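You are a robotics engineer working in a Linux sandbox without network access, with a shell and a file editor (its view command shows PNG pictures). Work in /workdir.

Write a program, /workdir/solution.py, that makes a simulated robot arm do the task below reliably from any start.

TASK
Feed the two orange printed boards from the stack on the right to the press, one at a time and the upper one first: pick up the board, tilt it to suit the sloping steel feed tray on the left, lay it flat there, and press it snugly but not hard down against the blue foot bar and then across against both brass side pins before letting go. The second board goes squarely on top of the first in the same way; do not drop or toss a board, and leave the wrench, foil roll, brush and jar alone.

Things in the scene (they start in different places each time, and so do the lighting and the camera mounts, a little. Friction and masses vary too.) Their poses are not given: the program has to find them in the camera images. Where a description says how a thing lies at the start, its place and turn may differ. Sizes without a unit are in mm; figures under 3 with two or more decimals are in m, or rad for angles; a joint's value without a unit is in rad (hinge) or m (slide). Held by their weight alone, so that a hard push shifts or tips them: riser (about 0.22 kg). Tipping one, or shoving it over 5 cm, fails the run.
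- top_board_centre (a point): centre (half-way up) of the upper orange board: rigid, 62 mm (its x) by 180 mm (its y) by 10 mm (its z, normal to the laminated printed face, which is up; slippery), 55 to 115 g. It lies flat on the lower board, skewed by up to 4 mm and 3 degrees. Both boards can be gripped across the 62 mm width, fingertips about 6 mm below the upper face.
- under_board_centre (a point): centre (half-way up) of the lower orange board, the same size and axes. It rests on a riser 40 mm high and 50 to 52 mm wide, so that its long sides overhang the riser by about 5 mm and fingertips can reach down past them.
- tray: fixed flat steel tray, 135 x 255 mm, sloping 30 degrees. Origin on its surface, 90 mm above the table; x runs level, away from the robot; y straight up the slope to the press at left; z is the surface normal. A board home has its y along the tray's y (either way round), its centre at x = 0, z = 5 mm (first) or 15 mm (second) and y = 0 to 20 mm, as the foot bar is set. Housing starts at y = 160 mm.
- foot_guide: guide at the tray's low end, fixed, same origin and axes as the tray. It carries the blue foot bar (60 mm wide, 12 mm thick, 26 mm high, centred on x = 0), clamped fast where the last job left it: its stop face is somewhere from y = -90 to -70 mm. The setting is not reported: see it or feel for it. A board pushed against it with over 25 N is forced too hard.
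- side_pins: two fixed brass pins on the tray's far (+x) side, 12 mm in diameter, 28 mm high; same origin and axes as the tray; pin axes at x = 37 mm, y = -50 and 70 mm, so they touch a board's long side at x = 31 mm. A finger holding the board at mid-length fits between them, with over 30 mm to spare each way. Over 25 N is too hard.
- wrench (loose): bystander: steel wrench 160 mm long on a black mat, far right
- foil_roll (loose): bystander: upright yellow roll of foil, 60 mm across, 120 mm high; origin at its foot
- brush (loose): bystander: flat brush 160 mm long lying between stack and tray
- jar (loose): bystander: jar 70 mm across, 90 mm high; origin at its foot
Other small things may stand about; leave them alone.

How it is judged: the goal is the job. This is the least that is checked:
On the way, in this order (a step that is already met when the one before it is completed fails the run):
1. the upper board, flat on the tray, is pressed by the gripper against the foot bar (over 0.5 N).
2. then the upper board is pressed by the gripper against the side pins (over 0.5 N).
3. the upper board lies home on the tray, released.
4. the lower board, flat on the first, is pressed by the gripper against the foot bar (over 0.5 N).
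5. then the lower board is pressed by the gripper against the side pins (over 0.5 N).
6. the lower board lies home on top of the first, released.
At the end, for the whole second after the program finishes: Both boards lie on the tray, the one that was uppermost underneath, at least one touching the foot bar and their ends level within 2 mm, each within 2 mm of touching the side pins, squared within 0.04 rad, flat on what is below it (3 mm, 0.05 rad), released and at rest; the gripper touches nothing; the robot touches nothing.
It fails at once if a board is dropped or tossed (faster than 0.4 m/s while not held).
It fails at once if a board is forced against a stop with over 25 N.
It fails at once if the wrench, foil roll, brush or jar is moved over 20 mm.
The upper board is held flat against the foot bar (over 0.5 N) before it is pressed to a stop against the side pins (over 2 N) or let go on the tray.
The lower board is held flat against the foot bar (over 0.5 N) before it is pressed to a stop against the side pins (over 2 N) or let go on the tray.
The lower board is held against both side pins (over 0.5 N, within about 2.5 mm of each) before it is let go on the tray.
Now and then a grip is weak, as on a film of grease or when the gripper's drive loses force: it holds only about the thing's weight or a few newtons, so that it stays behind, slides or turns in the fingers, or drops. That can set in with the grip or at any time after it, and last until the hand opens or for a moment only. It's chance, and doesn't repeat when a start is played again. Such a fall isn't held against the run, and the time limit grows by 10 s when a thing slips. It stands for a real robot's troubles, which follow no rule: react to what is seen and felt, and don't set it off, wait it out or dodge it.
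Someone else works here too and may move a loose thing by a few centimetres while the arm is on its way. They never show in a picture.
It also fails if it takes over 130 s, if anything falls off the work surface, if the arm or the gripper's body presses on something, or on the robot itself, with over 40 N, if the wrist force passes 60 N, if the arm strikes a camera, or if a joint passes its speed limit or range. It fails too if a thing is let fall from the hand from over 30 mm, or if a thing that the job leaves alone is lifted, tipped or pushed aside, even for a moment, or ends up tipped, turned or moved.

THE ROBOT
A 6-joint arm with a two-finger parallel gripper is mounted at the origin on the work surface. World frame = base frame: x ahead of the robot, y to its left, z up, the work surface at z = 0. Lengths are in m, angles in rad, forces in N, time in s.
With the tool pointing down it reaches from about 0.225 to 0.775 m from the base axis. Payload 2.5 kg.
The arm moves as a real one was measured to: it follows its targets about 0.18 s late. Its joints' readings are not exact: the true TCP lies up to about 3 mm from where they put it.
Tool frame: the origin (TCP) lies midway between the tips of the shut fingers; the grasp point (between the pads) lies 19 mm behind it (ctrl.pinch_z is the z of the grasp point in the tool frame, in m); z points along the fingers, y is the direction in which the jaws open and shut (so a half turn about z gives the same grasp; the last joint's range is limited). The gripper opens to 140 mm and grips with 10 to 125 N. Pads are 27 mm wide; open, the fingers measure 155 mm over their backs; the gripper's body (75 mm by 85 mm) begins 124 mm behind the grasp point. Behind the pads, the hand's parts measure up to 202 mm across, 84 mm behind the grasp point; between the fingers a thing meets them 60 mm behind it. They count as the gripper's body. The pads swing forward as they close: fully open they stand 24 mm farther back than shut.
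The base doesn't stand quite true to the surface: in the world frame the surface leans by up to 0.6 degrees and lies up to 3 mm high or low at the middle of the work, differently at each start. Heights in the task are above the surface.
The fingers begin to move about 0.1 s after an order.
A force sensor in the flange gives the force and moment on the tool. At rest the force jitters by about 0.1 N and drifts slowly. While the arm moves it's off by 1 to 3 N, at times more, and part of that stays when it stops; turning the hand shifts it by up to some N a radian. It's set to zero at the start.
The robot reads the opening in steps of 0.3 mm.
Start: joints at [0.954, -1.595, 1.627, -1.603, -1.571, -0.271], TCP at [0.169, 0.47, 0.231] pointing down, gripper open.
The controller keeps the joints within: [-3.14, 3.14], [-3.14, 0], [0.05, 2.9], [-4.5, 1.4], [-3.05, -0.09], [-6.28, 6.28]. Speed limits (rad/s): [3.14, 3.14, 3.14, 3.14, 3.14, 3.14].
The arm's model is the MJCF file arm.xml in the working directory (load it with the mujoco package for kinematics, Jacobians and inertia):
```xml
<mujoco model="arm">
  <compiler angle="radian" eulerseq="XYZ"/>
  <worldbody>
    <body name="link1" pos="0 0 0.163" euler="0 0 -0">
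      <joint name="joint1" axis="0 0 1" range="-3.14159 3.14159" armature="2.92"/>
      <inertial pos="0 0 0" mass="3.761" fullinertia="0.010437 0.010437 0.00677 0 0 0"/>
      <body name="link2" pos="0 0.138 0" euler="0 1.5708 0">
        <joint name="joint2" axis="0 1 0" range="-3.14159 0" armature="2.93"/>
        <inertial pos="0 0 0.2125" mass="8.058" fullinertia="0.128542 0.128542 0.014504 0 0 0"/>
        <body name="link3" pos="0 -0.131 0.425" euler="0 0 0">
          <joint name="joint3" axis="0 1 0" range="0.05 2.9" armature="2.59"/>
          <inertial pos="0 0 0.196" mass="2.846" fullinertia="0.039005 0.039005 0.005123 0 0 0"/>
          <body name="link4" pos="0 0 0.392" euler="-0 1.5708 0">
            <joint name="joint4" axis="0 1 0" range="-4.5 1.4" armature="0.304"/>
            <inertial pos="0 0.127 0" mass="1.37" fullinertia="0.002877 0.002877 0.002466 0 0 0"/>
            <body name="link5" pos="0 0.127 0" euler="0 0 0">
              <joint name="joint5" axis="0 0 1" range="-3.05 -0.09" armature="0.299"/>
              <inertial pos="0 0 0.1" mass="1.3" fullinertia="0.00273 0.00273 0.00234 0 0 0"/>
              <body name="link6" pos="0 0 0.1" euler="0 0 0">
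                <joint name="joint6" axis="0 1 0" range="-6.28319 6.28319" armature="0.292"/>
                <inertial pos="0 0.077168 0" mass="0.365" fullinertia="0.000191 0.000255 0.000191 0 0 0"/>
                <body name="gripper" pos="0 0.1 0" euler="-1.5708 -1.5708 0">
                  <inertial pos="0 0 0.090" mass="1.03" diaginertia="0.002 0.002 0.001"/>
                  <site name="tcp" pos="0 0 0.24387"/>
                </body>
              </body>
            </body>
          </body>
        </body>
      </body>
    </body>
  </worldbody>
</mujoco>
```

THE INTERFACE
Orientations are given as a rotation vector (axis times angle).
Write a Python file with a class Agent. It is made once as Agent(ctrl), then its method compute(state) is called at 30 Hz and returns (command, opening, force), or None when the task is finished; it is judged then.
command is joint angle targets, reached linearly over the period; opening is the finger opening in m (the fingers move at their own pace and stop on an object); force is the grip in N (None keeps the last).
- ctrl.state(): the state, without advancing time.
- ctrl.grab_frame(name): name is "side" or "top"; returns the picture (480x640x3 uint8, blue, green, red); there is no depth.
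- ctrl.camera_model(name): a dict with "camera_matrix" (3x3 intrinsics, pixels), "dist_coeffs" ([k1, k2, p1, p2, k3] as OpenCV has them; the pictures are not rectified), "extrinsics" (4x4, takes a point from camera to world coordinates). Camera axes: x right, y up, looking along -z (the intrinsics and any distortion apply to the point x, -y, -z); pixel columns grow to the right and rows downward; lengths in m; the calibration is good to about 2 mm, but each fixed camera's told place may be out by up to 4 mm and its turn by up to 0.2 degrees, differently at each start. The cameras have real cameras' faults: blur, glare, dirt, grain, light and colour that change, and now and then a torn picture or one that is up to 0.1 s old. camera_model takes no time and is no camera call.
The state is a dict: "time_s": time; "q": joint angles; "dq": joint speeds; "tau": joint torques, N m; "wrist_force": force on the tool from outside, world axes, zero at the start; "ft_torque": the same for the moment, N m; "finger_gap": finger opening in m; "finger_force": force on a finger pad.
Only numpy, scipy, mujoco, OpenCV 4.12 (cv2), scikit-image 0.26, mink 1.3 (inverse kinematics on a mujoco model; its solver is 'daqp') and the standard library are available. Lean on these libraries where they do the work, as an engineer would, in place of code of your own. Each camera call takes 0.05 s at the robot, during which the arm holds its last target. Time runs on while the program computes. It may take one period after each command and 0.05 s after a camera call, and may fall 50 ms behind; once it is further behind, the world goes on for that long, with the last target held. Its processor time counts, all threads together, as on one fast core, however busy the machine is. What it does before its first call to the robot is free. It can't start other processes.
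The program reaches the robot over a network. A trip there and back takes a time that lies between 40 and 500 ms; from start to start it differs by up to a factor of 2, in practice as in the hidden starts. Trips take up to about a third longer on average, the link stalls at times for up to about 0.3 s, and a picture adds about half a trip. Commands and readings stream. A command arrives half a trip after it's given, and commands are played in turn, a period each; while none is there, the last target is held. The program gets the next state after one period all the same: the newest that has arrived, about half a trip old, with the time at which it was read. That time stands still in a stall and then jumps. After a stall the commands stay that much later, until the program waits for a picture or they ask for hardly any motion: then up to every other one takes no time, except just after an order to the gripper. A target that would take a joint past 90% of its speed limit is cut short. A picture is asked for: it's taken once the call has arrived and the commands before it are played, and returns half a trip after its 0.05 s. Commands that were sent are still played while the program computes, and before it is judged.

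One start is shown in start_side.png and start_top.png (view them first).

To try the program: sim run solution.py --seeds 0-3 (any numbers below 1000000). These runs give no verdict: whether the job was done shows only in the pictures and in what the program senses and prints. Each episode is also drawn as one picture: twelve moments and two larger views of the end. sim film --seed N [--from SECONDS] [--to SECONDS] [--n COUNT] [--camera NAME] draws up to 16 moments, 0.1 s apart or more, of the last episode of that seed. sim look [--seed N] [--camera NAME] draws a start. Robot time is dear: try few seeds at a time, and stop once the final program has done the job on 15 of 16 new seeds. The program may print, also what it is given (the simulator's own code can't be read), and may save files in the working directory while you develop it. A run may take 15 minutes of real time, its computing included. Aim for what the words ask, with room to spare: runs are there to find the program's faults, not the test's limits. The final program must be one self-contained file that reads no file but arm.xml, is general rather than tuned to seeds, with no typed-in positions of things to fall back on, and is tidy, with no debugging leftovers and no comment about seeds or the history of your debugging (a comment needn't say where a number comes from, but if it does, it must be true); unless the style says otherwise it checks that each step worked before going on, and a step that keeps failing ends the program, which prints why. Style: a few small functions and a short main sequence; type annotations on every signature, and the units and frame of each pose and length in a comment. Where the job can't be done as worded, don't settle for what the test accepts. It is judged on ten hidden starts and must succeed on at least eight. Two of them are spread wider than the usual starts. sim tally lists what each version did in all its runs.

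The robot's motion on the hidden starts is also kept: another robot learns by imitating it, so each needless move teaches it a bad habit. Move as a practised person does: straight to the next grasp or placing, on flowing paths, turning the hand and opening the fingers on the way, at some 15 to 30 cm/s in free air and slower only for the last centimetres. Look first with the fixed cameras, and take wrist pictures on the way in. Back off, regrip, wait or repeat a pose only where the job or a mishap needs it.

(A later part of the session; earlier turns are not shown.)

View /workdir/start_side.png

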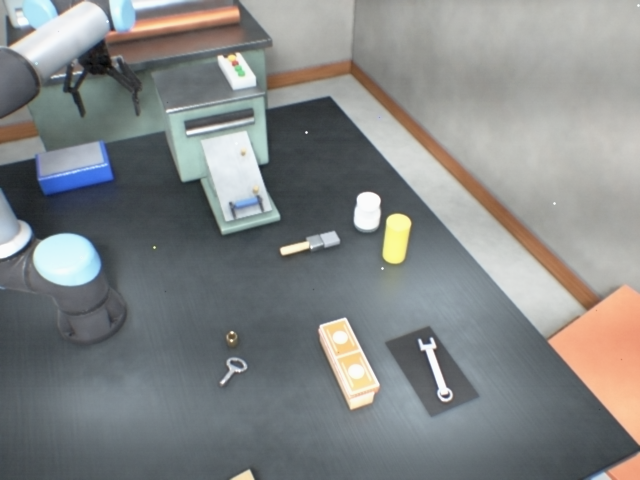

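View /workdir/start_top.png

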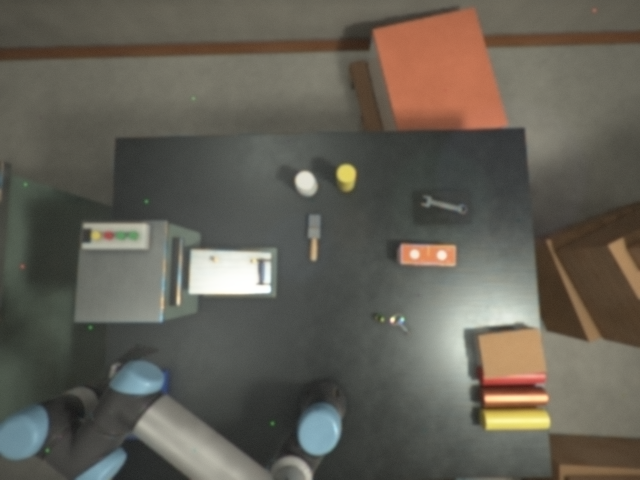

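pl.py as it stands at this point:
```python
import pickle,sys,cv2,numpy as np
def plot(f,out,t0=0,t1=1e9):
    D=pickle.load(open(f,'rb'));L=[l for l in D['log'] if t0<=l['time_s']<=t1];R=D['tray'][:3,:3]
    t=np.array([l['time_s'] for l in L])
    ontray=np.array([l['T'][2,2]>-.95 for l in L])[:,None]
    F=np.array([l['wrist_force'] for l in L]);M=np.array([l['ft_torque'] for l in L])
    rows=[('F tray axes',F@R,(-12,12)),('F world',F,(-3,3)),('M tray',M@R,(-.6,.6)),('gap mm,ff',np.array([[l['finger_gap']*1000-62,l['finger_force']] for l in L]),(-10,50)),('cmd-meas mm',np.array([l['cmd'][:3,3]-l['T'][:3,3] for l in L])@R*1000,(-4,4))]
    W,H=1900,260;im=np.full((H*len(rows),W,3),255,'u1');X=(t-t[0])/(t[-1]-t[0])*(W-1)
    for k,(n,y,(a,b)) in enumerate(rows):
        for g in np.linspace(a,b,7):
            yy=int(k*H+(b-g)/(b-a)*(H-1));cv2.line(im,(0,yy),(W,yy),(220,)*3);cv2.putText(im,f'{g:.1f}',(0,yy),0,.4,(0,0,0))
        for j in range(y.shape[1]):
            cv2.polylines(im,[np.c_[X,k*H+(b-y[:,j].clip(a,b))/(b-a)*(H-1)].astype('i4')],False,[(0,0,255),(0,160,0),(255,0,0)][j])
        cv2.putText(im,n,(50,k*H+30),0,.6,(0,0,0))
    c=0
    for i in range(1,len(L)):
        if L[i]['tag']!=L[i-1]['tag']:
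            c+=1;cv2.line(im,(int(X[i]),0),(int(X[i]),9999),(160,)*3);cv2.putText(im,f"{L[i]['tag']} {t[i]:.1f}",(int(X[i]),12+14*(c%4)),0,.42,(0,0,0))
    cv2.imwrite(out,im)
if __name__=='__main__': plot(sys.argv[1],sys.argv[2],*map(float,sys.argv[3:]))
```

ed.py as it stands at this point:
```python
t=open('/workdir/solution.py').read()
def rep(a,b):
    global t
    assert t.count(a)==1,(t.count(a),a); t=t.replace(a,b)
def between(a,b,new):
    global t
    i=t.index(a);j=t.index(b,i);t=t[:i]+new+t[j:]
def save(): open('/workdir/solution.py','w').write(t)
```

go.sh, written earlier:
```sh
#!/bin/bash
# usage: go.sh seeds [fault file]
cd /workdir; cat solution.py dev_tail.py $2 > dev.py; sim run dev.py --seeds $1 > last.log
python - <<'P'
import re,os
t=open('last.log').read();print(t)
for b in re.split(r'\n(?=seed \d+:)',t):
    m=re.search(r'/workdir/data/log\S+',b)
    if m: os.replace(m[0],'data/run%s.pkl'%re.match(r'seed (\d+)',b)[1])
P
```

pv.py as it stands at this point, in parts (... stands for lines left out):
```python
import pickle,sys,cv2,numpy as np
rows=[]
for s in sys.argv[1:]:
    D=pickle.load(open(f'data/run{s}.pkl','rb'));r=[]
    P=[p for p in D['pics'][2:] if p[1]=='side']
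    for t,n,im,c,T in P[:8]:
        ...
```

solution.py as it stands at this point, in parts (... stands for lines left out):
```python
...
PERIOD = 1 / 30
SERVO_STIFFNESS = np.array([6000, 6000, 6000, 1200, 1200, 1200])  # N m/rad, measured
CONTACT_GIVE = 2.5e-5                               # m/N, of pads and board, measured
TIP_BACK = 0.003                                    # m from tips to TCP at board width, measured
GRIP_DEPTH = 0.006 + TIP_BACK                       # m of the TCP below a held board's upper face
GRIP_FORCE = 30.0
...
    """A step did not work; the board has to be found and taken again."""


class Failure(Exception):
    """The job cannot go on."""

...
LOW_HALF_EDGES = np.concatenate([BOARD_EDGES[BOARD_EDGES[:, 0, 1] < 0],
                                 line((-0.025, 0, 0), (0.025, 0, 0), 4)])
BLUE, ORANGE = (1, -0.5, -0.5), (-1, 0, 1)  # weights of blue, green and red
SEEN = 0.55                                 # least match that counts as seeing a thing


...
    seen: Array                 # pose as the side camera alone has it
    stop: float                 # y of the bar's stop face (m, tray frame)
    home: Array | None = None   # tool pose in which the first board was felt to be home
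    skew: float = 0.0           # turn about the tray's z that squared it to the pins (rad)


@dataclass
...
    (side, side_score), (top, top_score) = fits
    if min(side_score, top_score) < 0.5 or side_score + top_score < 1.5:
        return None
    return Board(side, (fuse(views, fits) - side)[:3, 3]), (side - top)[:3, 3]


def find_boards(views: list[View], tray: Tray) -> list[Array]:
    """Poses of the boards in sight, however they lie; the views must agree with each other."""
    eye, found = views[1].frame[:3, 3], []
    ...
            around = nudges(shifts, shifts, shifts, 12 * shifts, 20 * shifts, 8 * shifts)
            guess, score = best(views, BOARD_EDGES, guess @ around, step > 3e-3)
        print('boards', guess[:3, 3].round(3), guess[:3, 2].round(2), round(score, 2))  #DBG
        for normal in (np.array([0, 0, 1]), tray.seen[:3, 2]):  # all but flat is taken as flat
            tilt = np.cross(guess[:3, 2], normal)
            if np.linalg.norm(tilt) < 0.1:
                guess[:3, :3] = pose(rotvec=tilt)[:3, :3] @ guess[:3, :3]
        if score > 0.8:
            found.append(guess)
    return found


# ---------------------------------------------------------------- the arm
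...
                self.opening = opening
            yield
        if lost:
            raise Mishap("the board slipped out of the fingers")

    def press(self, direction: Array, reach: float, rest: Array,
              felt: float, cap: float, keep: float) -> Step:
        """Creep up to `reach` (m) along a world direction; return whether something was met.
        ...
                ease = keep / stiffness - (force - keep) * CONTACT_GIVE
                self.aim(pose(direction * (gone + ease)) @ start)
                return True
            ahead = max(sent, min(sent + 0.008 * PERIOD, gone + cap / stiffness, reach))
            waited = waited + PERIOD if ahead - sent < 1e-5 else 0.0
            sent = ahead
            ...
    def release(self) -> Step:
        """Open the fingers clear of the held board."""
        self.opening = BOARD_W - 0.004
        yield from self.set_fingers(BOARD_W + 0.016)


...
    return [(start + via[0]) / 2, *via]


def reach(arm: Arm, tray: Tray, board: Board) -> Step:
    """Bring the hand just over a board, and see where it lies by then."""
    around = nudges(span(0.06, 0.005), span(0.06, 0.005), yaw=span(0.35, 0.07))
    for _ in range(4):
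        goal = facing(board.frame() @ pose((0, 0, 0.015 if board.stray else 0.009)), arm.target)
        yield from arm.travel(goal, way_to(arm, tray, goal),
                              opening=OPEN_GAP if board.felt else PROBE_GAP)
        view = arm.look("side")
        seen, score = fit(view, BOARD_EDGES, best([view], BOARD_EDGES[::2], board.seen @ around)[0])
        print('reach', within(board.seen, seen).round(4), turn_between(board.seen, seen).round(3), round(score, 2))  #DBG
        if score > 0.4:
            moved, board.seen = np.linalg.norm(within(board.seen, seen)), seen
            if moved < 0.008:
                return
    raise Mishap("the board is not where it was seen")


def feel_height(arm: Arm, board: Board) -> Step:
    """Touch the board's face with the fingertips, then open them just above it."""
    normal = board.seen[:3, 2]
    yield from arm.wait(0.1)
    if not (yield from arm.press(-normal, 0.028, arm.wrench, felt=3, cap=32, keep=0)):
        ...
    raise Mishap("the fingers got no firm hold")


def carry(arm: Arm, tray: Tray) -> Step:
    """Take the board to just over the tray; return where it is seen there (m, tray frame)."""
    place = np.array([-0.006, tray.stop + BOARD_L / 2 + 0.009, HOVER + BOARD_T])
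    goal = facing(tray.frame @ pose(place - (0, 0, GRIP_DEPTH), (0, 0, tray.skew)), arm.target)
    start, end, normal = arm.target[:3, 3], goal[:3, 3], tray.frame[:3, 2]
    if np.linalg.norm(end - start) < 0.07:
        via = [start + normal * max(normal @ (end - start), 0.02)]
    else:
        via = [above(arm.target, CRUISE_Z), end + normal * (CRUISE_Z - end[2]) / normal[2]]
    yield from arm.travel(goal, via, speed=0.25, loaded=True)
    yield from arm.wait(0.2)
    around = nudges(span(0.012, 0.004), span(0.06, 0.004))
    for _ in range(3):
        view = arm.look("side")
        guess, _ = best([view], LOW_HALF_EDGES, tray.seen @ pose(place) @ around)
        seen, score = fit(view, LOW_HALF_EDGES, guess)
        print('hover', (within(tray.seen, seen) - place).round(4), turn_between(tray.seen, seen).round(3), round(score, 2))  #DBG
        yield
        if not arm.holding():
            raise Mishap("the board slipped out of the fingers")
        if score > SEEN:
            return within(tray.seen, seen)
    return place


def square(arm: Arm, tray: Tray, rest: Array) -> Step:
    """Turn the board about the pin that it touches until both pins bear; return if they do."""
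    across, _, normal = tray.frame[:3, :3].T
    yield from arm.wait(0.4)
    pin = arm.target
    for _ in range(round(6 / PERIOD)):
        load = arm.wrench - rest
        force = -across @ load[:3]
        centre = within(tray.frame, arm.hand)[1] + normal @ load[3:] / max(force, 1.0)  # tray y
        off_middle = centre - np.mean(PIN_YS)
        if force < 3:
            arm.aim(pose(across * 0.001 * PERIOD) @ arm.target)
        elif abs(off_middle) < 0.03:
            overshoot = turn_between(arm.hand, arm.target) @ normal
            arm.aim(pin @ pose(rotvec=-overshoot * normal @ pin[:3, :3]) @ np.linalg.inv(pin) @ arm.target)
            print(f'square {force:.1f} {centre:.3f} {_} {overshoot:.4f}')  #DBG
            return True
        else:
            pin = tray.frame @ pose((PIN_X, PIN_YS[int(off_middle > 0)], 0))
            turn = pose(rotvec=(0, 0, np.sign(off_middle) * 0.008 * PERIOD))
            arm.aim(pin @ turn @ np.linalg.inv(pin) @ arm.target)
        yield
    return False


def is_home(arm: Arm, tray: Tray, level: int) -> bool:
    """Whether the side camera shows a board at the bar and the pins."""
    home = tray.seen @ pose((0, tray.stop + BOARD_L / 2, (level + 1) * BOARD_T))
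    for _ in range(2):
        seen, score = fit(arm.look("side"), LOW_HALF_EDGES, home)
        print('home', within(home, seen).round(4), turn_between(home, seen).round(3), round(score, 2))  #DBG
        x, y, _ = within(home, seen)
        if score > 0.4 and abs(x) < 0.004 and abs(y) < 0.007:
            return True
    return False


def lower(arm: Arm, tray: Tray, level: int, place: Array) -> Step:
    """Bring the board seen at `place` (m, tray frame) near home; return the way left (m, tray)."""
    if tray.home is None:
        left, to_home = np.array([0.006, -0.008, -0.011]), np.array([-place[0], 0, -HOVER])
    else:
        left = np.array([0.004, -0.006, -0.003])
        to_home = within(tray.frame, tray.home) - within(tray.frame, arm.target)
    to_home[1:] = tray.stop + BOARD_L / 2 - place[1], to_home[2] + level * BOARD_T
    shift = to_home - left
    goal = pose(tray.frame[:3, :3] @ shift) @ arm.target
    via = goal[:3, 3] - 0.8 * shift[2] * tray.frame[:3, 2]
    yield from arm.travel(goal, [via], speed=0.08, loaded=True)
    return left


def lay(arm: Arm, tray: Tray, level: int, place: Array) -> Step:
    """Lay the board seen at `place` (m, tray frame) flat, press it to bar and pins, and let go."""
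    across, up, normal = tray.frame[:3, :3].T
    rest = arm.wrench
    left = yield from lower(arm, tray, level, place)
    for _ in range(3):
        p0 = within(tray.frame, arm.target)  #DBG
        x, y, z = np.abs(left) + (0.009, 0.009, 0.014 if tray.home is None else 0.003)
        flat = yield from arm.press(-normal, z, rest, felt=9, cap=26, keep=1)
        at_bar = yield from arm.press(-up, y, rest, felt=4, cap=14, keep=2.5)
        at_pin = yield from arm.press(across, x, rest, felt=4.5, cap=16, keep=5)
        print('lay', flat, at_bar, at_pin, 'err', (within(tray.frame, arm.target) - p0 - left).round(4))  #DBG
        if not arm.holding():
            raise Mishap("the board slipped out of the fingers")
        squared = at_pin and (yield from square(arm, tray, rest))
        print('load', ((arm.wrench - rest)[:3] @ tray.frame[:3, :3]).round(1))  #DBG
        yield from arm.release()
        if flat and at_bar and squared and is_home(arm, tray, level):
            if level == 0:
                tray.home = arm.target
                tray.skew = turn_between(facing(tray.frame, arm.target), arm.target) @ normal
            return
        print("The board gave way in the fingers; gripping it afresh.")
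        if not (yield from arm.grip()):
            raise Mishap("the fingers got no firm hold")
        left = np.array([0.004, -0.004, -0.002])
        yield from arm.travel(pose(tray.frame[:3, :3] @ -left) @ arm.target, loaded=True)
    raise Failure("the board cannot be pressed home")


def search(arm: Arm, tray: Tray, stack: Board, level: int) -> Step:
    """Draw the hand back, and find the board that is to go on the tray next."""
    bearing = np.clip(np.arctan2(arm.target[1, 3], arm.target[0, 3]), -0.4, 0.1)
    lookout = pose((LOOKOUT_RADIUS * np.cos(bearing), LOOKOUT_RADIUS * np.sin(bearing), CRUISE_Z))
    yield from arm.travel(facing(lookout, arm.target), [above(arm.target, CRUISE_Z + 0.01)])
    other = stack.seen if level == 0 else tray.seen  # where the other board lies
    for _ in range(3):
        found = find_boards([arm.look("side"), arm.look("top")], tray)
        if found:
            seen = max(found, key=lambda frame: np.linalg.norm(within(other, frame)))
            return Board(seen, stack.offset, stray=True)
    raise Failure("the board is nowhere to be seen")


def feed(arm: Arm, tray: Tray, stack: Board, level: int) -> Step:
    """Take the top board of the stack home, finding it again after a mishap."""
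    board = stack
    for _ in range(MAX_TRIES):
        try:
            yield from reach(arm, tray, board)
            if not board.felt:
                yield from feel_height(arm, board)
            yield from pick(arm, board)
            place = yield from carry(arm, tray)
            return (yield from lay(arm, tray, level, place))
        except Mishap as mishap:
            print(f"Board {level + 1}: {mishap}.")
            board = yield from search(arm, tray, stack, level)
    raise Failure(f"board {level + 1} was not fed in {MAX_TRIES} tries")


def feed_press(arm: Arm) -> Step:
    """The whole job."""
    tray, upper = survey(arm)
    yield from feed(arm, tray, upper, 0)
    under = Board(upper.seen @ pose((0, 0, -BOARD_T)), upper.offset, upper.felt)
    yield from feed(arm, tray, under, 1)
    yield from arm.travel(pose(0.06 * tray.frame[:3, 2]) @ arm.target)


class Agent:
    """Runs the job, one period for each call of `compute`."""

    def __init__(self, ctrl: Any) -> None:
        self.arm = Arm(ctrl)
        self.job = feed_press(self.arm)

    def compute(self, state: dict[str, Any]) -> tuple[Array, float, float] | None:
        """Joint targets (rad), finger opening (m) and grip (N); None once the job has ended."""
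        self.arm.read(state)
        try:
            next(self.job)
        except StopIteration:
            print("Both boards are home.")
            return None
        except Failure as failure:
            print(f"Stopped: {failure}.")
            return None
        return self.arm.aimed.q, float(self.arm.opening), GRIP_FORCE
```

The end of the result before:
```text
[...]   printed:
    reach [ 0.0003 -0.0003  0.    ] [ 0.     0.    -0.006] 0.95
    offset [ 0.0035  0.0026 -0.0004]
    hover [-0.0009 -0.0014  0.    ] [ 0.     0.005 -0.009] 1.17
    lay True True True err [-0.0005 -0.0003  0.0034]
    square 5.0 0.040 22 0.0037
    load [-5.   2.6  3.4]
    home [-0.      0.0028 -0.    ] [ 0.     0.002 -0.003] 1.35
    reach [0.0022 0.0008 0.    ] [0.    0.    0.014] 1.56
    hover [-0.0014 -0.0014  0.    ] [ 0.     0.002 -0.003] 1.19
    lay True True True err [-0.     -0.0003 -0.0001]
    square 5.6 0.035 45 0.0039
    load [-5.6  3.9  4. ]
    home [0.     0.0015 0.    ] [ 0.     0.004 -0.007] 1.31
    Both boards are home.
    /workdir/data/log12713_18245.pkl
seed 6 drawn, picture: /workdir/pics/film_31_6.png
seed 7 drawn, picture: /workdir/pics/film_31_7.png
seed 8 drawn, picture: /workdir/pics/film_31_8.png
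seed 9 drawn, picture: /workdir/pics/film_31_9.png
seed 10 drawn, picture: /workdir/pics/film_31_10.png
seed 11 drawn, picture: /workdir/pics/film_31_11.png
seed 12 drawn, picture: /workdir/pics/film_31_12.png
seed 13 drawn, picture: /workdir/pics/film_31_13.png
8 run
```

```bash
cd /workdir; python pl.py data/run8.pkl pics/p0.png 28 60; cat > ov.py <<'E'
import pickle,sys
from solution import *
np.set_printoptions(suppress=True,linewidth=200)
rows=[]
for s in (6,7,8,9,10,11):
    D=pickle.load(open(f'data/run{s}.pkl','rb'));P=D['pics'];V=[View(p[2],p[3]) for p in P]
    b,_=find_stack(V[:2]);r=[]
    idx=[0]+[i for i,p in enumerate(P) if p[4][2,3]<.085 and p[4][1,3]<0][:2]
    for k,i in enumerate(idx):
        g=b.seen@pose((0,0,-.01*(k==2)));g,_=best([V[i]],BOARD_EDGES,g@nudges(span(.01,.002),span(.01,.002),yaw=span(.08,.02)));g,sc=fit(V[i],BOARD_EDGES,g)
        X,Y=np.meshgrid(np.arange(-.05,.05,.0005),np.arange(.11,-.11,-.0005))
        im=cv2.remap(P[i][2],V[i].project(apply(g,np.stack([X,Y,0*X],-1))),None,cv2.INTER_CUBIC);im=(im/im.max()*255).astype('u1')
        for p in BOARD_EDGES[:,0]: cv2.circle(im,(int((p[0]+.05)*2000),int((.11-p[1])*2000)),1,(255,0,0))
        r.append(im)
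    rows.append(np.hstack(r))
cv2.imwrite('pics/ov.png',np.vstack([np.hstack(rows[:3]),np.hstack(rows[3:])]))
E
python ov.py; python pl.py data/run11.pkl pics/p1.png 28 48
```

View /workdir/pics/ov.png

View /workdir/pics/p0.png

View /workdir/pics/p1.png

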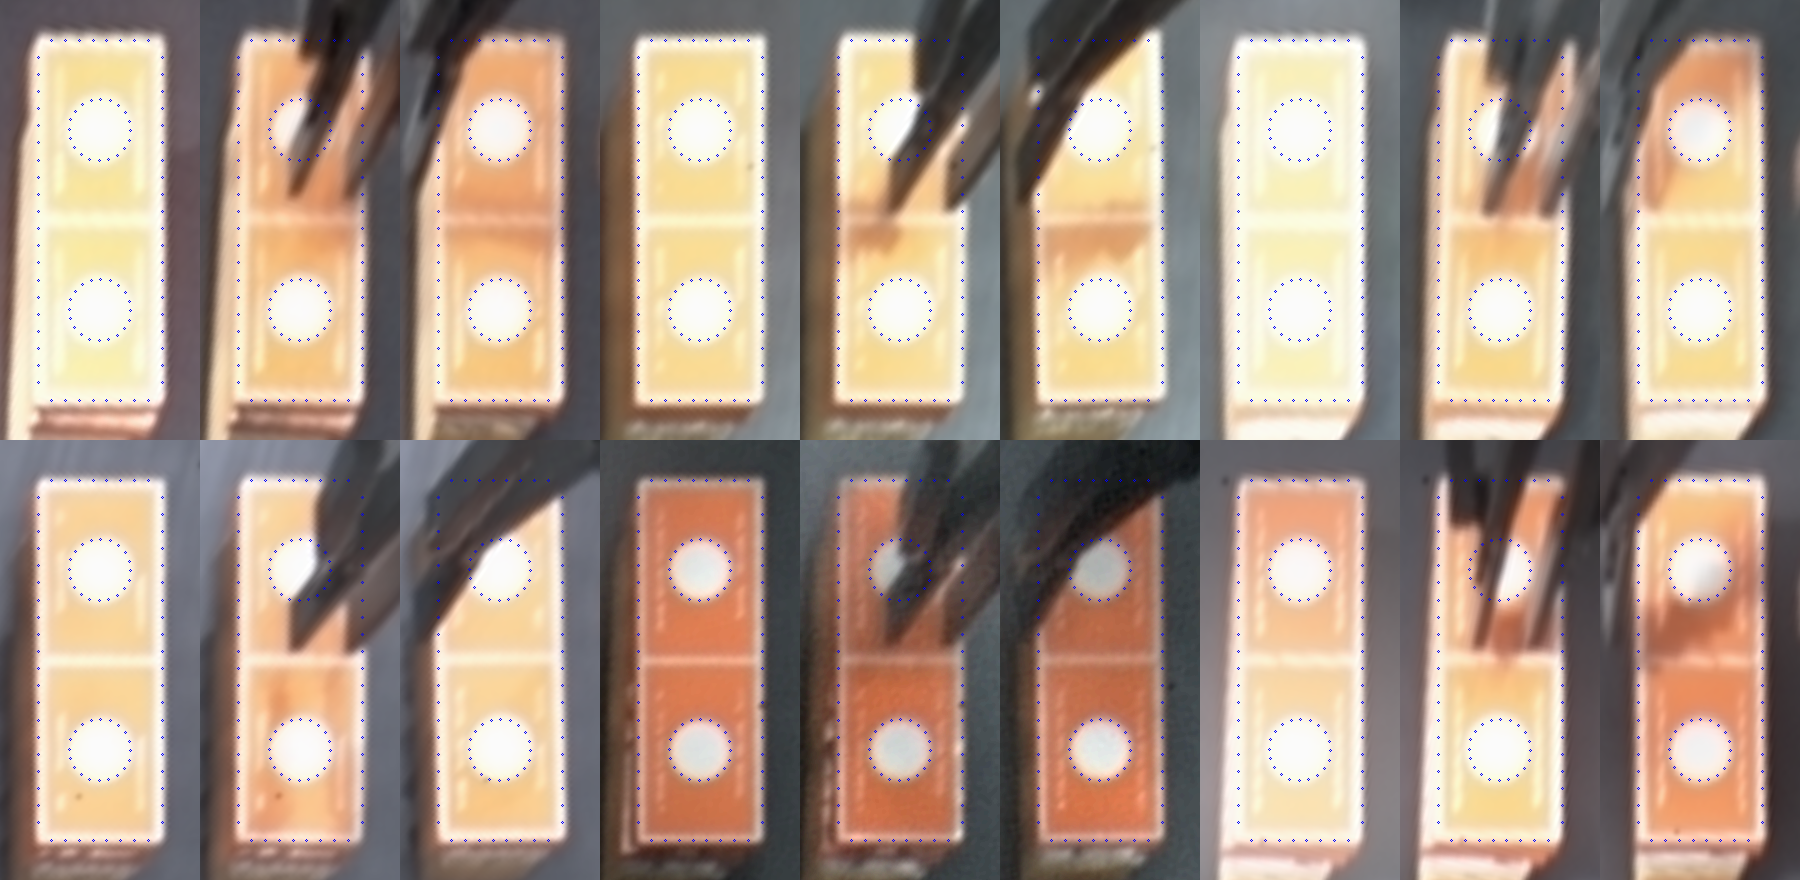

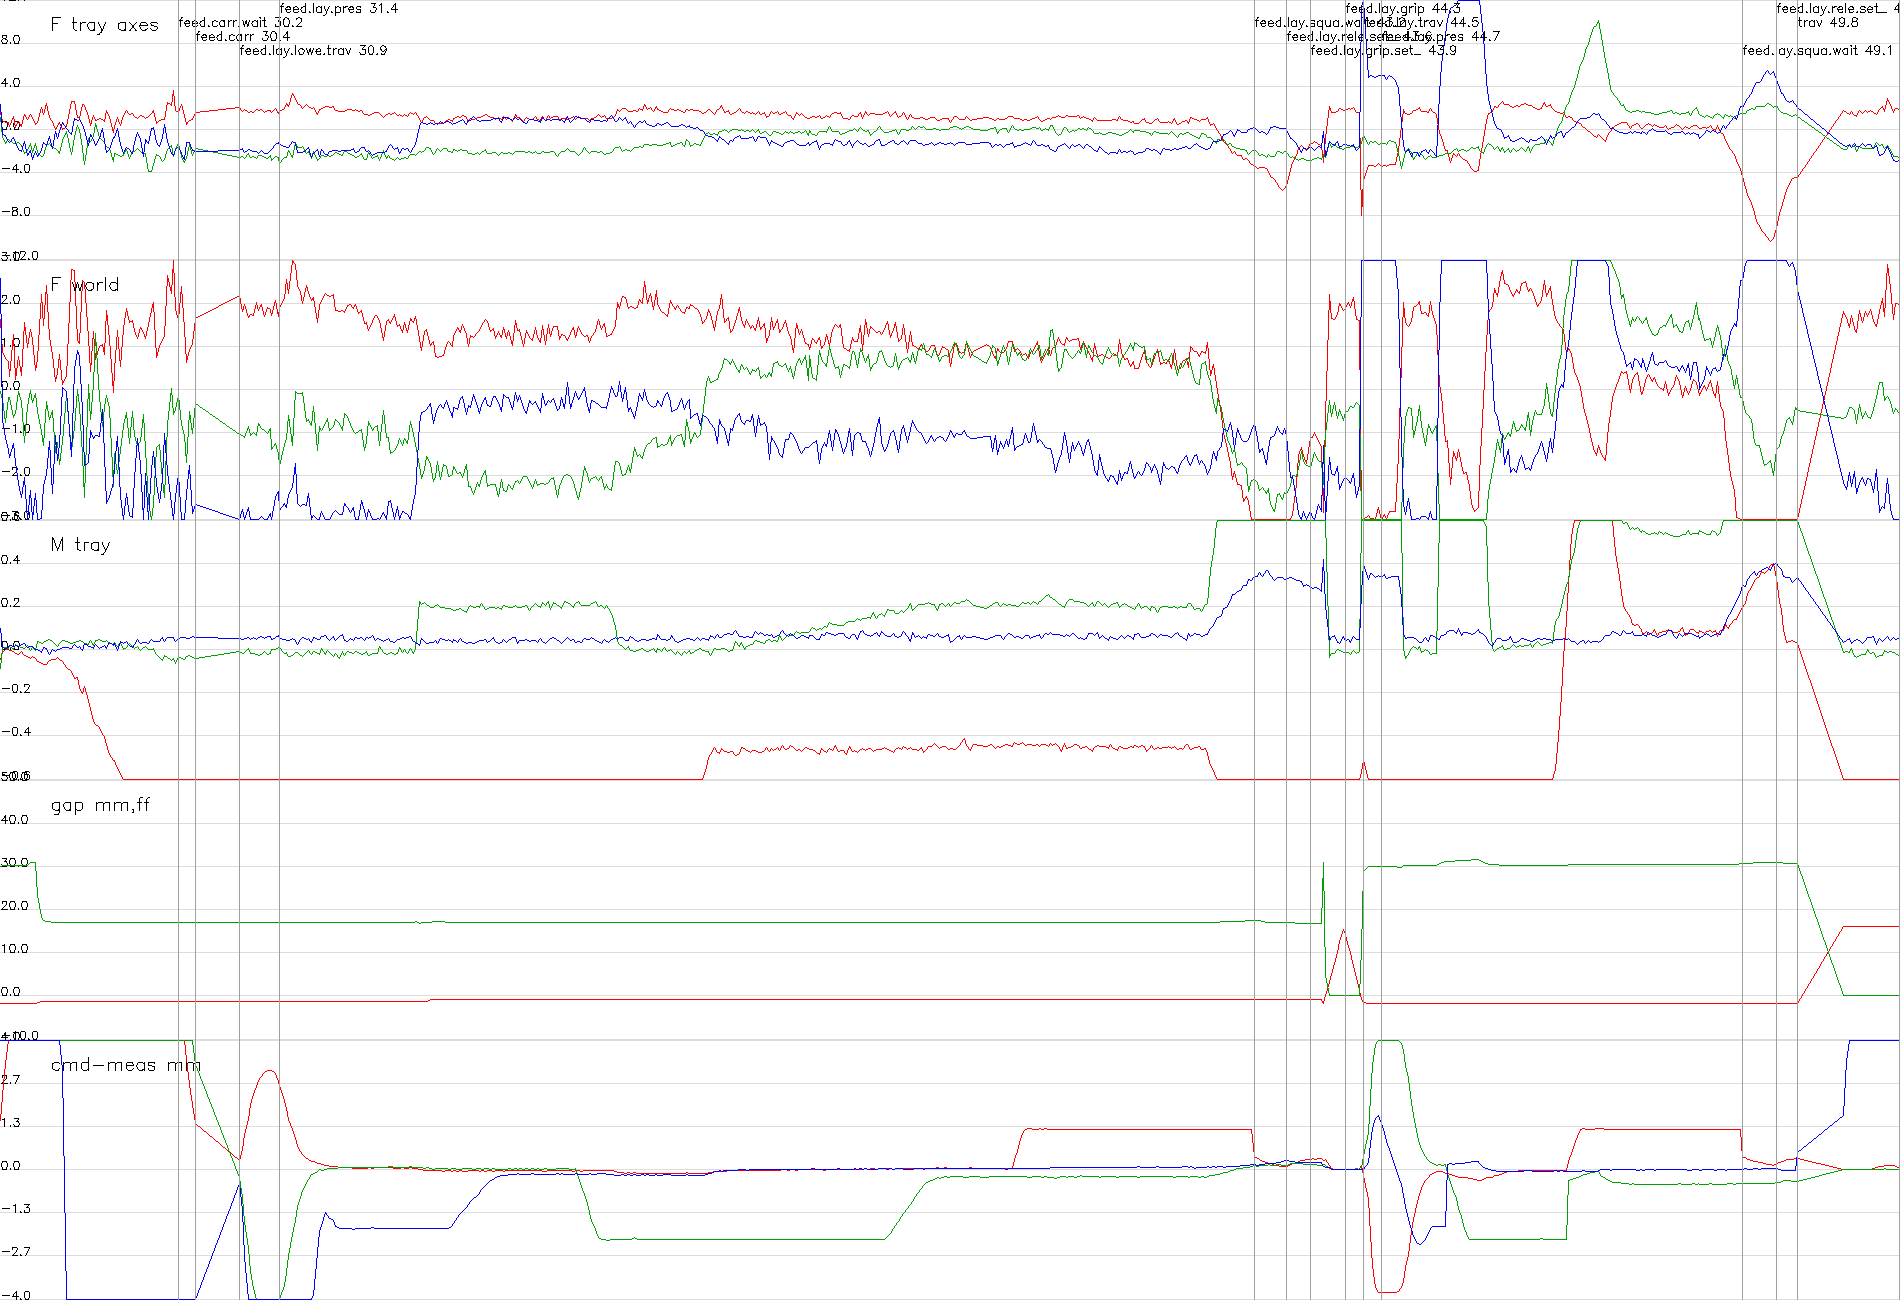

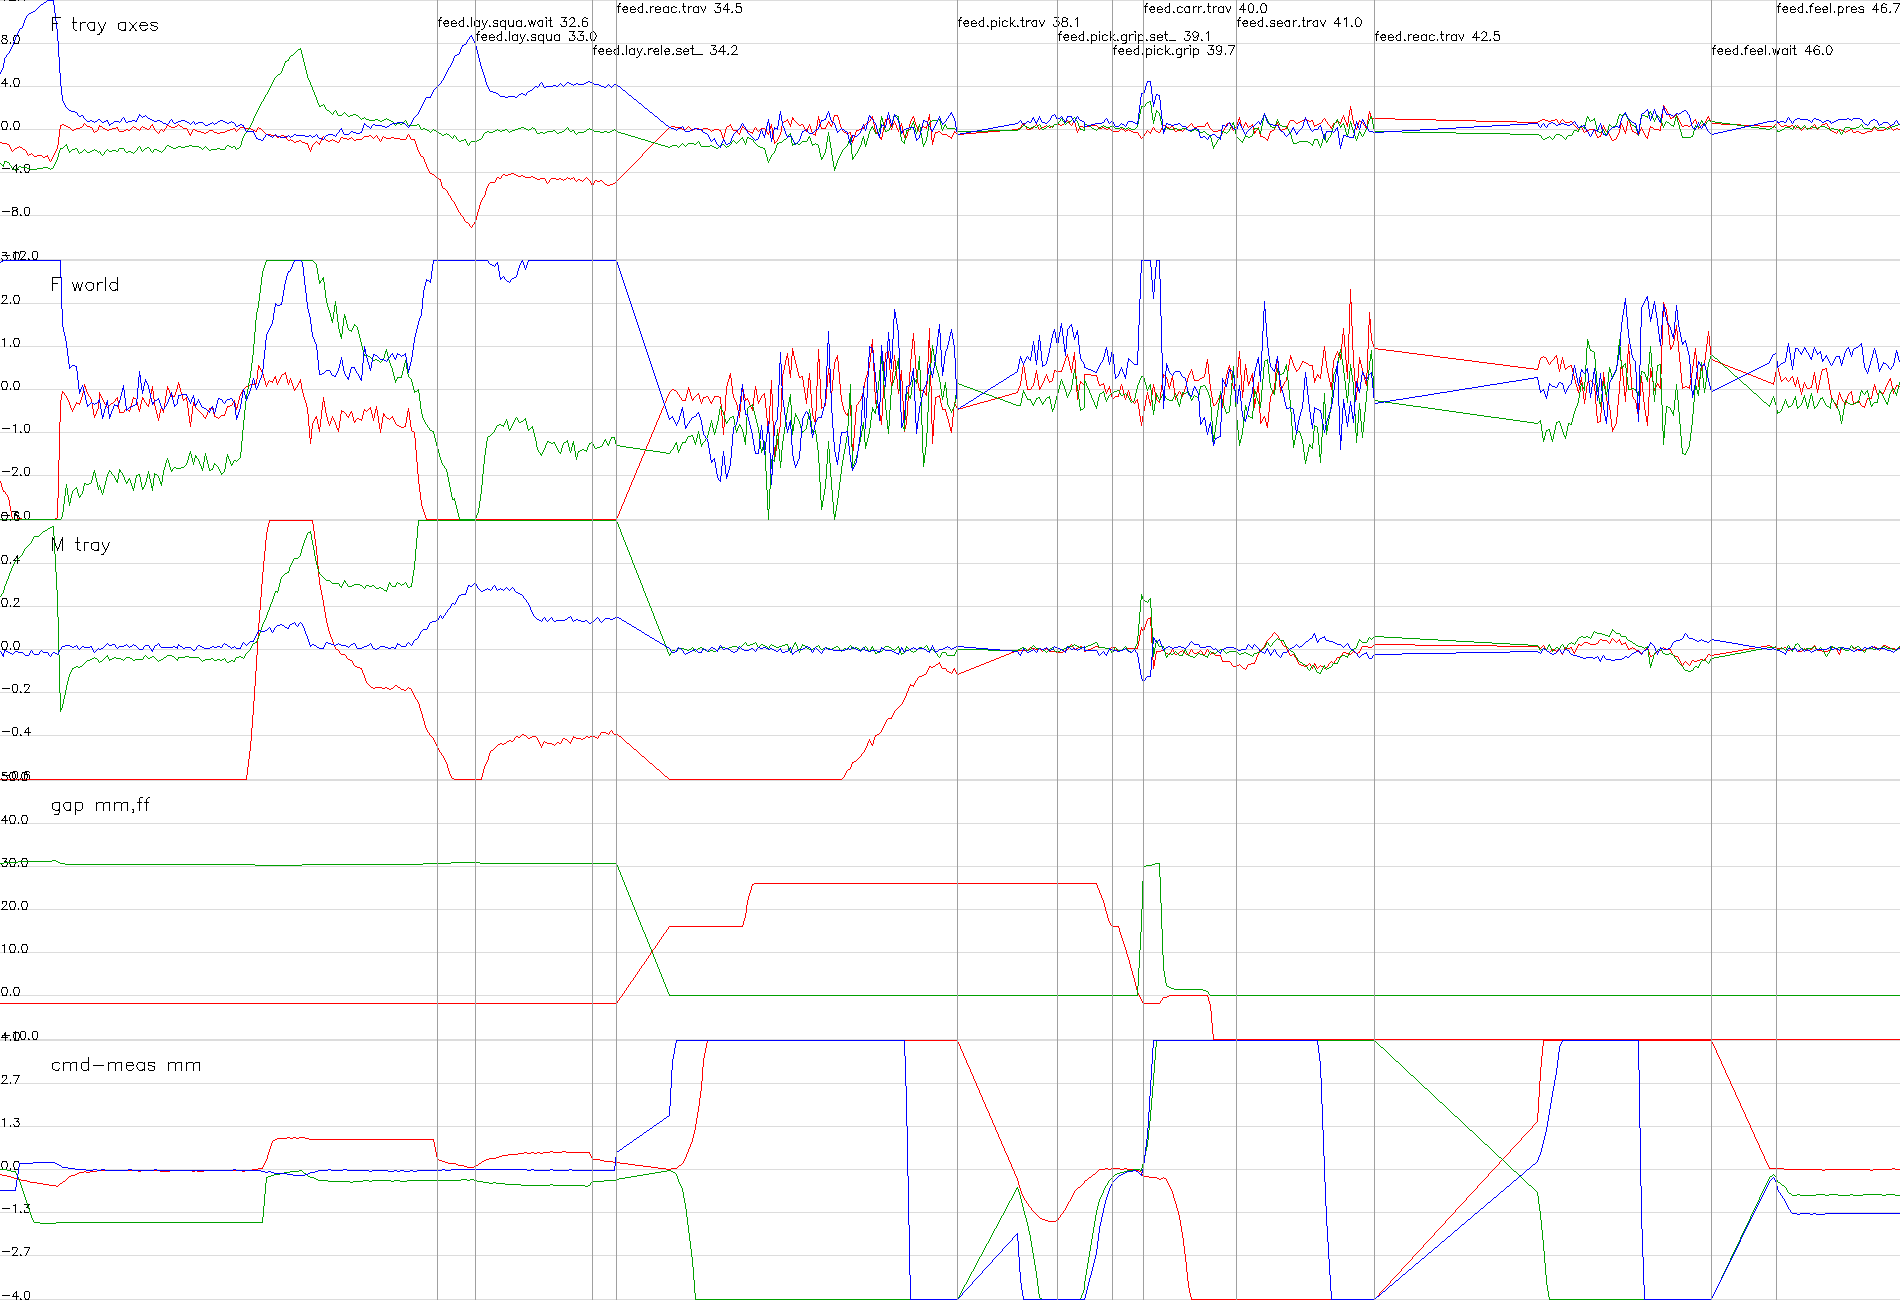

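```bash
cd /workdir; cat > e2.py <<'E'
from ed import *
rep('''class Failure(Exception):''','''class Slip(Mishap):
    """The board has left the hand, and may well lie where it was taken from."""


class Failure(Exception):''')
rep('''    skew: float = 0.0           # turn about the tray's z that squared it to the pins (rad)
''','')
rep('''    return Board(side, (fuse(views, fits) - side)[:3, 3]), (side - top)[:3, 3]
''','''    fused = fuse(views, fits)
    offset = (fused - side)[:3, 3]
    return Board(pose(-offset) @ fused, offset), (side - top)[:3, 3]


def find_near(view: View, frame: Array) -> tuple[Array, float]:
    """Pose and match of a board within some centimetres of `frame`, in the same plane."""
    around = nudges(span(0.06, 0.005), span(0.06, 0.005), yaw=span(0.35, 0.07))
    return fit(view, BOARD_EDGES, best([view], BOARD_EDGES[::2], frame @ around)[0])


def find_held(view: View, meant: Array) -> tuple[Array, float]:
    """Pose and match of the board held over the tray, which may have slid or turned from `meant`."""
    around, found = nudges(span(0.012, 0.004), span(0.06, 0.004)), []
    for pitch in span(0.4, 0.1):
        guess, _ = best([view], LOW_HALF_EDGES, meant @ pose(rotvec=(pitch, 0, 0)) @ around)
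        seen, score = fit(view, LOW_HALF_EDGES, guess)
        found.append((seen, score if abs(pitch) < 0.05 else 0.88 * score))  # a turn must be clear
    print('held', np.round([s for _, s in found], 2))  #DBG
    return max(found, key=lambda pair: pair[1])
''')
rep('''        if score > 0.8:
            found.append(guess)
    return found
''','''        if score > 0.8:
            found.append(guess)
    return found
''')
rep('''            raise Mishap("the board slipped out of the fingers")

    def press''','''            raise Slip("it slipped out of the fingers")

    def press''')
rep('''            ahead = max(sent,''','''            if gone > reach - 0.0003:
                break
            ahead = max(sent,''')
rep("yield from self.set_fingers(BOARD_W + 0.016)","yield from self.set_fingers(OPEN_GAP)")
between('def reach(','def feel_height','''def reach(arm: Arm, tray: Tray, board: Board) -> Step:
    """Bring the hand just over a board, and follow it if it has been moved meanwhile."""
    for _ in range(4):
        goal = facing(board.frame() @ pose((0, 0, 0.015 if board.stray else 0.009)), arm.target)
        yield from arm.travel(goal, way_to(arm, tray, goal),
                              opening=OPEN_GAP if board.felt else PROBE_GAP)
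        seen, score = find_near(arm.look("side"), board.seen)
        print('reach', within(board.seen, seen).round(4), turn_between(board.seen, seen).round(3), round(score, 2))  #DBG
        if score < SEEN:
            continue
        moved = np.linalg.norm(within(board.seen, seen))
        turned = np.linalg.norm(turn_between(board.seen, seen))
        if board.felt or moved > 0.004 or turned > 0.05:  # narrow fingers blur the fit a little
            board.seen = seen
        if moved < 0.008:
            return
    raise Mishap("it is not where it was seen")


''')
between('def carry(','def is_home','''def carry(arm: Arm, tray: Tray) -> Step:
    """Take the board to just over the tray; return where it is seen there (m, tray frame)."""
    place = np.array([-0.006, tray.stop + BOARD_L / 2 + 0.009, HOVER + BOARD_T])
    goal = facing(tray.frame @ pose(place - (0, 0, GRIP_DEPTH)), arm.target)
    start, end, normal = arm.target[:3, 3], goal[:3, 3], tray.frame[:3, 2]
    if np.linalg.norm(end - start) < 0.08:
        via = [start + normal * max(normal @ (end - start), 0.02)]
    else:
        via = [above(arm.target, CRUISE_Z), end + normal * (CRUISE_Z - end[2]) / normal[2]]
    yield from arm.travel(goal, via, speed=0.25, loaded=True)
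    yield from arm.wait(0.2)
    meant = tray.seen @ pose(place)
    for _ in range(3):
        seen, score = find_held(arm.look("side"), meant)
        print('hover', within(meant, seen).round(4), turn_between(tray.seen, seen).round(3), round(score, 2))  #DBG
        yield
        if not arm.holding():
            raise Slip("it slipped out of the fingers")
        if score > SEEN:
            return place - within(seen, meant) * (1, 1, 0)
    return place


def put_back(arm: Arm, tray: Tray, stack: Board, place: Array) -> Step:
    """Return the board seen at `place` (m, tray frame) to the middle of the stack, and let go."""
    along = tray.frame[:3, 1] * (place[1] - within(tray.frame, arm.target)[1])
    goal = facing(stack.frame() @ pose((0, 0, 0.008 - GRIP_DEPTH)), arm.target)
    goal = goal @ pose(-along @ arm.target[:3, :3])
    via = [above(arm.target, CRUISE_Z + 0.02), above(goal, CRUISE_Z + 0.02)]
    yield from arm.travel(goal, via, speed=0.2, loaded=True)
    yield from arm.wait(0.6)
    yield from arm.press(goal[:3, 2], 0.012, arm.wrench, felt=6, cap=20, keep=1)
    yield from arm.release()
    yield from arm.travel(pose((0, 0, 0.03)) @ arm.target)


def square(arm: Arm, tray: Tray, rest: Array) -> Step:
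    """Turn the board about the pin that it touches until both pins bear; return if they do."""
    across, up, normal = tray.frame[:3, :3].T
    yield from arm.wait(0.4)
    pin = tray.frame @ pose((PIN_X, np.mean(PIN_YS), 0))

    def turn(angle: float) -> None:
        arm.aim(pin @ pose(rotvec=(0, 0, angle)) @ np.linalg.inv(pin) @ arm.target)

    for _ in range(round(7 / PERIOD)):
        load = arm.wrench - rest
        force = -across @ load[:3]
        centre = within(tray.frame, arm.hand)[1] + normal @ load[3:] / max(force, 1.0)  # tray y
        off_middle = centre - np.mean(PIN_YS)
        if bar_force(arm, tray, rest) < 1.5:
            arm.aim(pose(-up * 0.0004 * PERIOD) @ arm.target)
        if force < 3:
            arm.aim(pose(across * 0.001 * PERIOD) @ arm.target)
        elif abs(off_middle) < 0.033:
            turn(turn_between(arm.target, arm.hand) @ normal)  # take back what is still under way
            print(f'square {force:.1f} {centre:.3f} {_}')  #DBG
            return True
        else:
            pin = tray.frame @ pose((PIN_X, PIN_YS[int(off_middle > 0)], 0))
            turn(np.sign(off_middle) * 0.01 * PERIOD)
        yield
    return False


def bar_force(arm: Arm, tray: Tray, rest: Array) -> float:
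    """Push of the foot bar beyond the free wrench `rest`, from the moment, which drifts less."""
    return float(tray.frame[:3, 0] @ (arm.wrench - rest)[3:] / TOOL_LENGTH)


''')
rep('TIP_BACK =','TOOL_LENGTH = 0.244                                 # m from force sensor to TCP\nTIP_BACK =')
rep("score > 0.4 and abs(x) < 0.004 and abs(y) < 0.007","score > SEEN and abs(x) < 0.006 and abs(y) < 0.007")
rep("SEEN = 0.55 ","SEEN = 0.4  ")
between('def lower(','class Agent:','''def lower(arm: Arm, tray: Tray, level: int, place: Array) -> Step:
    """Bring the board seen at `place` (m, tray frame) near home; return the way left (m, tray)."""
    if tray.home is None:
        left, to_home = np.array([0.007, -0.008, -0.011]), np.array([-place[0], 0, -HOVER])
    else:
        left = np.array([0.005, -0.007, -0.004])
        to_home = within(tray.frame, tray.home) - within(tray.frame, arm.target)
    to_home[1:] = tray.stop + BOARD_L / 2 - place[1], to_home[2] + level * BOARD_T
    shift = to_home - left
    goal = pose(tray.frame[:3, :3] @ shift) @ arm.target
    via = goal[:3, 3] - 0.8 * shift[2] * tray.frame[:3, 2]
    yield from arm.travel(goal, [via], speed=0.08, loaded=True)
    return left


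def fits_between_pins(arm: Arm, tray: Tray, place: Array) -> bool:
    """Whether the finger will miss the pins as the board seen at `place` (m, tray) goes home."""
    finger_y = within(tray.frame, arm.target)[1] + tray.stop + BOARD_L / 2 - place[1]
    return PIN_YS[0] + 0.025 < finger_y < PIN_YS[1] - 0.031


def lay(arm: Arm, tray: Tray, level: int, place: Array) -> Step:
    """Lay the board seen at `place` (m, tray frame) flat, press it to bar and pins, and let go."""
    across, up, normal = tray.frame[:3, :3].T
    rest = arm.wrench
    left = yield from lower(arm, tray, level, place)
    p0 = within(tray.frame, arm.target)  #DBG
    x, y, z = np.abs(left) + (0.010, 0.012, 0.014 if tray.home is None else 0.007)
    flat = yield from arm.press(-normal, z, rest, felt=9, cap=26, keep=1)
    if not flat and tray.home is None:
        raise Failure("the tray was not felt under the board")
    at_bar = yield from arm.press(-up, y, rest, felt=4, cap=14, keep=2.5)
    print('bar', round(bar_force(arm, tray, rest), 1))  #DBG
    at_bar = at_bar or bar_force(arm, tray, rest) > 1  # a weak grip slides at a lighter push
    at_pin = yield from arm.press(across, x, rest, felt=4.5, cap=16, keep=5)
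    print('lay', flat, at_bar, at_pin, 'err', (within(tray.frame, arm.target) - p0 - left).round(4))  #DBG
    if not arm.holding():
        raise Mishap("it slipped out of the fingers on the tray")
    squared = at_pin and (yield from square(arm, tray, rest))
    print('load', ((arm.wrench - rest)[:3] @ tray.frame[:3, :3]).round(1), round(bar_force(arm, tray, rest), 1))  #DBG
    yield from arm.release()
    if not (at_bar and squared):
        raise Mishap("it was not felt to bear on the " + ("pins" if at_bar else "foot bar"))
    if not is_home(arm, tray, level):
        raise Mishap("it is not seen to lie home")
    if level == 0:
        tray.home = arm.target


def left_behind(arm: Arm, board: Board) -> Board | None:
    """The board, if the side camera shows it much where it was taken from."""
    seen, score = find_near(arm.look("side"), board.seen)
    moved = np.linalg.norm(within(board.seen, seen))
    print('behind', round(moved, 4), round(score, 2))  #DBG
    if score > 0.6 and moved < 0.005:
        return Board(seen, board.offset, board.felt and moved < 0.003, board.stray)
    return None


def search(arm: Arm, tray: Tray, stack: Board, level: int) -> Step:
    """Draw the hand back, and find the board that is to go on the tray next."""
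    bearing = np.clip(np.arctan2(arm.target[1, 3], arm.target[0, 3]), -0.4, 0.1)
    lookout = pose((LOOKOUT_RADIUS * np.cos(bearing), LOOKOUT_RADIUS * np.sin(bearing), CRUISE_Z))
    yield from arm.travel(facing(lookout, arm.target), [above(arm.target, CRUISE_Z + 0.02)])
    other = stack.seen if level == 0 else tray.seen  # where the other board lies
    for _ in range(3):
        views = [arm.look("side"), arm.look("top")]
        on_tray, score = find_near(views[0], tray.seen @ pose((0, 0.01, (level + 1) * BOARD_T)))
        print('on tray', within(tray.seen, on_tray).round(3), round(score, 2))  #DBG
        found = [Board(seen, stack.offset, stray=True) for seen in find_boards(views)]
        if score > 0.65:
            found = [board for board in found if np.linalg.norm(within(on_tray, board.seen)) > 0.03]
            found.append(Board(on_tray, (tray.frame - tray.seen)[:3, 3], stray=True))
        if found:
            return max(found, key=lambda board: np.linalg.norm(within(other, board.seen)))
    raise Failure("the board is nowhere to be seen")


def is_other(board: Board, tray: Tray, stack: Board) -> bool:
    """Whether a board whose height was just felt is the one of the two that is to stay put."""
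    if tray.home is not None:
        other = tray.home @ pose((0, 0, -GRIP_DEPTH))
    elif stack.felt:
        other = stack.frame() @ pose((0, 0, -BOARD_T))
    else:
        return False
    return bool(np.all(np.abs(within(other, board.frame())) < (0.02, 0.02, 0.0045)))


def feed(arm: Arm, tray: Tray, stack: Board, level: int) -> Step:
    """Take the top board of the stack home, finding it again after a mishap."""
    board = stack
    for tries in range(1, MAX_TRIES + 1):
        try:
            yield from reach(arm, tray, board)
            if not board.felt:
                yield from feel_height(arm, board)
                if is_other(board, tray, stack):
                    raise Mishap("only the other board is there")
            yield from pick(arm, board)
            place = yield from carry(arm, tray)
            if not fits_between_pins(arm, tray, place):
                yield from put_back(arm, tray, stack, place)
                board = stack
                raise Slip("it slid too far in the fingers and was put back")
            return (yield from lay(arm, tray, level, place))
        except Mishap as mishap:
            print(f"Board {level + 1}: {mishap}.")
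            if tries == MAX_TRIES:
                raise Failure(f"board {level + 1} was not fed in {tries} tries") from mishap
            nearby = left_behind(arm, board) if isinstance(mishap, Slip) else None
            board = nearby or (yield from search(arm, tray, stack, level))


def feed_press(arm: Arm) -> Step:
    """The whole job."""
    tray, upper = survey(arm)
    yield from feed(arm, tray, upper, 0)
    under = Board(upper.seen @ pose((0, 0, -BOARD_T)), upper.offset, upper.felt)
    yield from feed(arm, tray, under, 1)
    yield from arm.travel(pose(0.06 * tray.frame[:3, 2]) @ arm.target)


''')
rep("def find_boards(views: list[View], tray: Tray)","def find_boards(views: list[View])")
between("        for normal in (np.array([0, 0, 1]), tray.seen","        if score > 0.8",'''        tilt = np.cross(guess[:3, 2], (0, 0, 1))
        if np.linalg.norm(tilt) < 0.1:  # all but level is taken as level
            guess[:3, :3] = pose(rotvec=tilt)[:3, :3] @ guess[:3, :3]
''')
save()
E
python e2.py
cat > f_grasp.py <<'E'

_pick = pick; N=[0]
def pick(arm, board):
    N[0]+=1
    k=int(arm.camera_shift['top'][0]*1e6)%2
    off={1:(0,.25),2:(.04,0)}.get(N[0]) if k else {1:(.015,-.2),2:(-.04,0)}.get(N[0])
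    if off:
        print('INJECT',off)
        board=Board(board.seen@pose((0,off[0],-.003),(off[1],0,0))@pose((0,0,.003)),board.offset,True)
    yield from _pick(arm,board)
E
./go.sh 14-15 f_grasp.py
```

```text
seed 14: ran (57.94 s, 0.47 s of it while the program computed)
  peaks (forces smoothed over 0.04 s; joint_speed as a share of its limit): {'wrist_N': 19.24, 'joint_speed': 0.35}
  printed:
    reach [-0.001  0.     0.   ] [0.    0.    0.024] 0.64
    offset [ 0.0003  0.0034 -0.0005]
    INJECT (0.015, -0.2)
    held [0.37 0.43 0.45 0.47 0.55 0.48 0.48 0.47 0.46]
    hover [-0.0051 -0.02    0.    ] [-0.003  0.024 -0.042] 0.55
    bar 3.7
    lay True True True err [-0.0022 -0.0023 -0.0001]
    square 5.8 0.038 21
    load [-5.8  3.4  4.4] 4.1
    home [0.0002 0.0045 0.    ] [-0.     0.003 -0.005] 0.66
    reach [ 0.0005 -0.002   0.    ] [ 0.     0.    -0.014] 0.95
    INJECT (-0.04, 0)
    held [0.35 0.41 0.45 0.49 0.59 0.5  0.52 0.51 0.5 ]
    hover [-0.0025  0.0396  0.    ] [-0.001  0.007 -0.012] 0.59
    bar 3.8
    lay True True True err [0.0002 0.0014 0.0007]
    square 6.1 -0.022 26
    load [-6.1  4.2  4.6] 4.3
    home [-0.0014  0.0014  0.    ] [ 0.001 -0.007  0.012] 0.55
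    Both boards are home.
    /workdir/data/log18860_18543.pkl
seed 15: ran (88.9 s, 0.97 s of it while the program computed)
  peaks (forces smoothed over 0.04 s; joint_speed as a share of its limit): {'wrist_N': 18.21, 'joint_speed': 0.29}
  printed:
    reach [-0.     -0.0003  0.    ] [0. 0. 0.] 0.93
    offset [ 0.0018  0.0031 -0.0046]
    INJECT (0, 0.25)
    Board 1: it slipped out of the fingers.
    behind 0.0025 1.26
    reach [ 0.0003 -0.0008  0.    ] [ 0.     0.    -0.008] 1.26
    INJECT (0.04, 0)
    held [0.78 0.88 0.91 0.97 1.08 0.97 0.98 0.98 0.98]
    hover [-0.0033 -0.039   0.    ] [-0.004 -0.019  0.033] 1.08
    Board 1: it slid too far in the fingers and was put back.
    behind 0.001 1.38
    reach [ 0.0002 -0.0005  0.    ] [ 0.     0.    -0.004] 1.25
    held [0.8  0.81 0.84 0.88 1.05 0.97 0.98 0.98 0.98]
    hover [-0.0024  0.0018  0.    ] [ 0.     0.002 -0.003] 1.05
    bar 5.6
    lay True True True err [-0.0002  0.      0.0011]
    square 9.4 0.022 0
    load [-9.4  3.   6.8] 4.7
    home [0.0001 0.0028 0.    ] [ 0.001  0.007 -0.012] 0.62
    reach [-0.0002 -0.004   0.    ] [ 0.     0.    -0.046] 1.31
    Board 2: it slipped out of the fingers.
    behind 0.0014 1.4
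    reach [ 0.0002 -0.0005  0.    ] [ 0.     0.    -0.004] 1.34
    held [0.75 0.82 0.86 0.88 1.07 1.   1.   1.   1.  ]
    hover [-0.0017  0.0011  0.    ] [ 0.001  0.007 -0.012] 1.07
    bar 5.6
    lay True True True err [ 0.     -0.0005  0.    ]
    square 9.1 0.013 0
    load [-9.1  3.4  6.8] 4.7
    home [-0.0011  0.0017  0.    ] [-0.001 -0.006  0.01 ] 0.73
    Both boards are home.
    /workdir/data/log18863_18582.pkl
seed 14 drawn, picture: /workdir/pics/film_33_14.png
seed 15 drawn, picture: /workdir/pics/film_33_15.png
2 run
```

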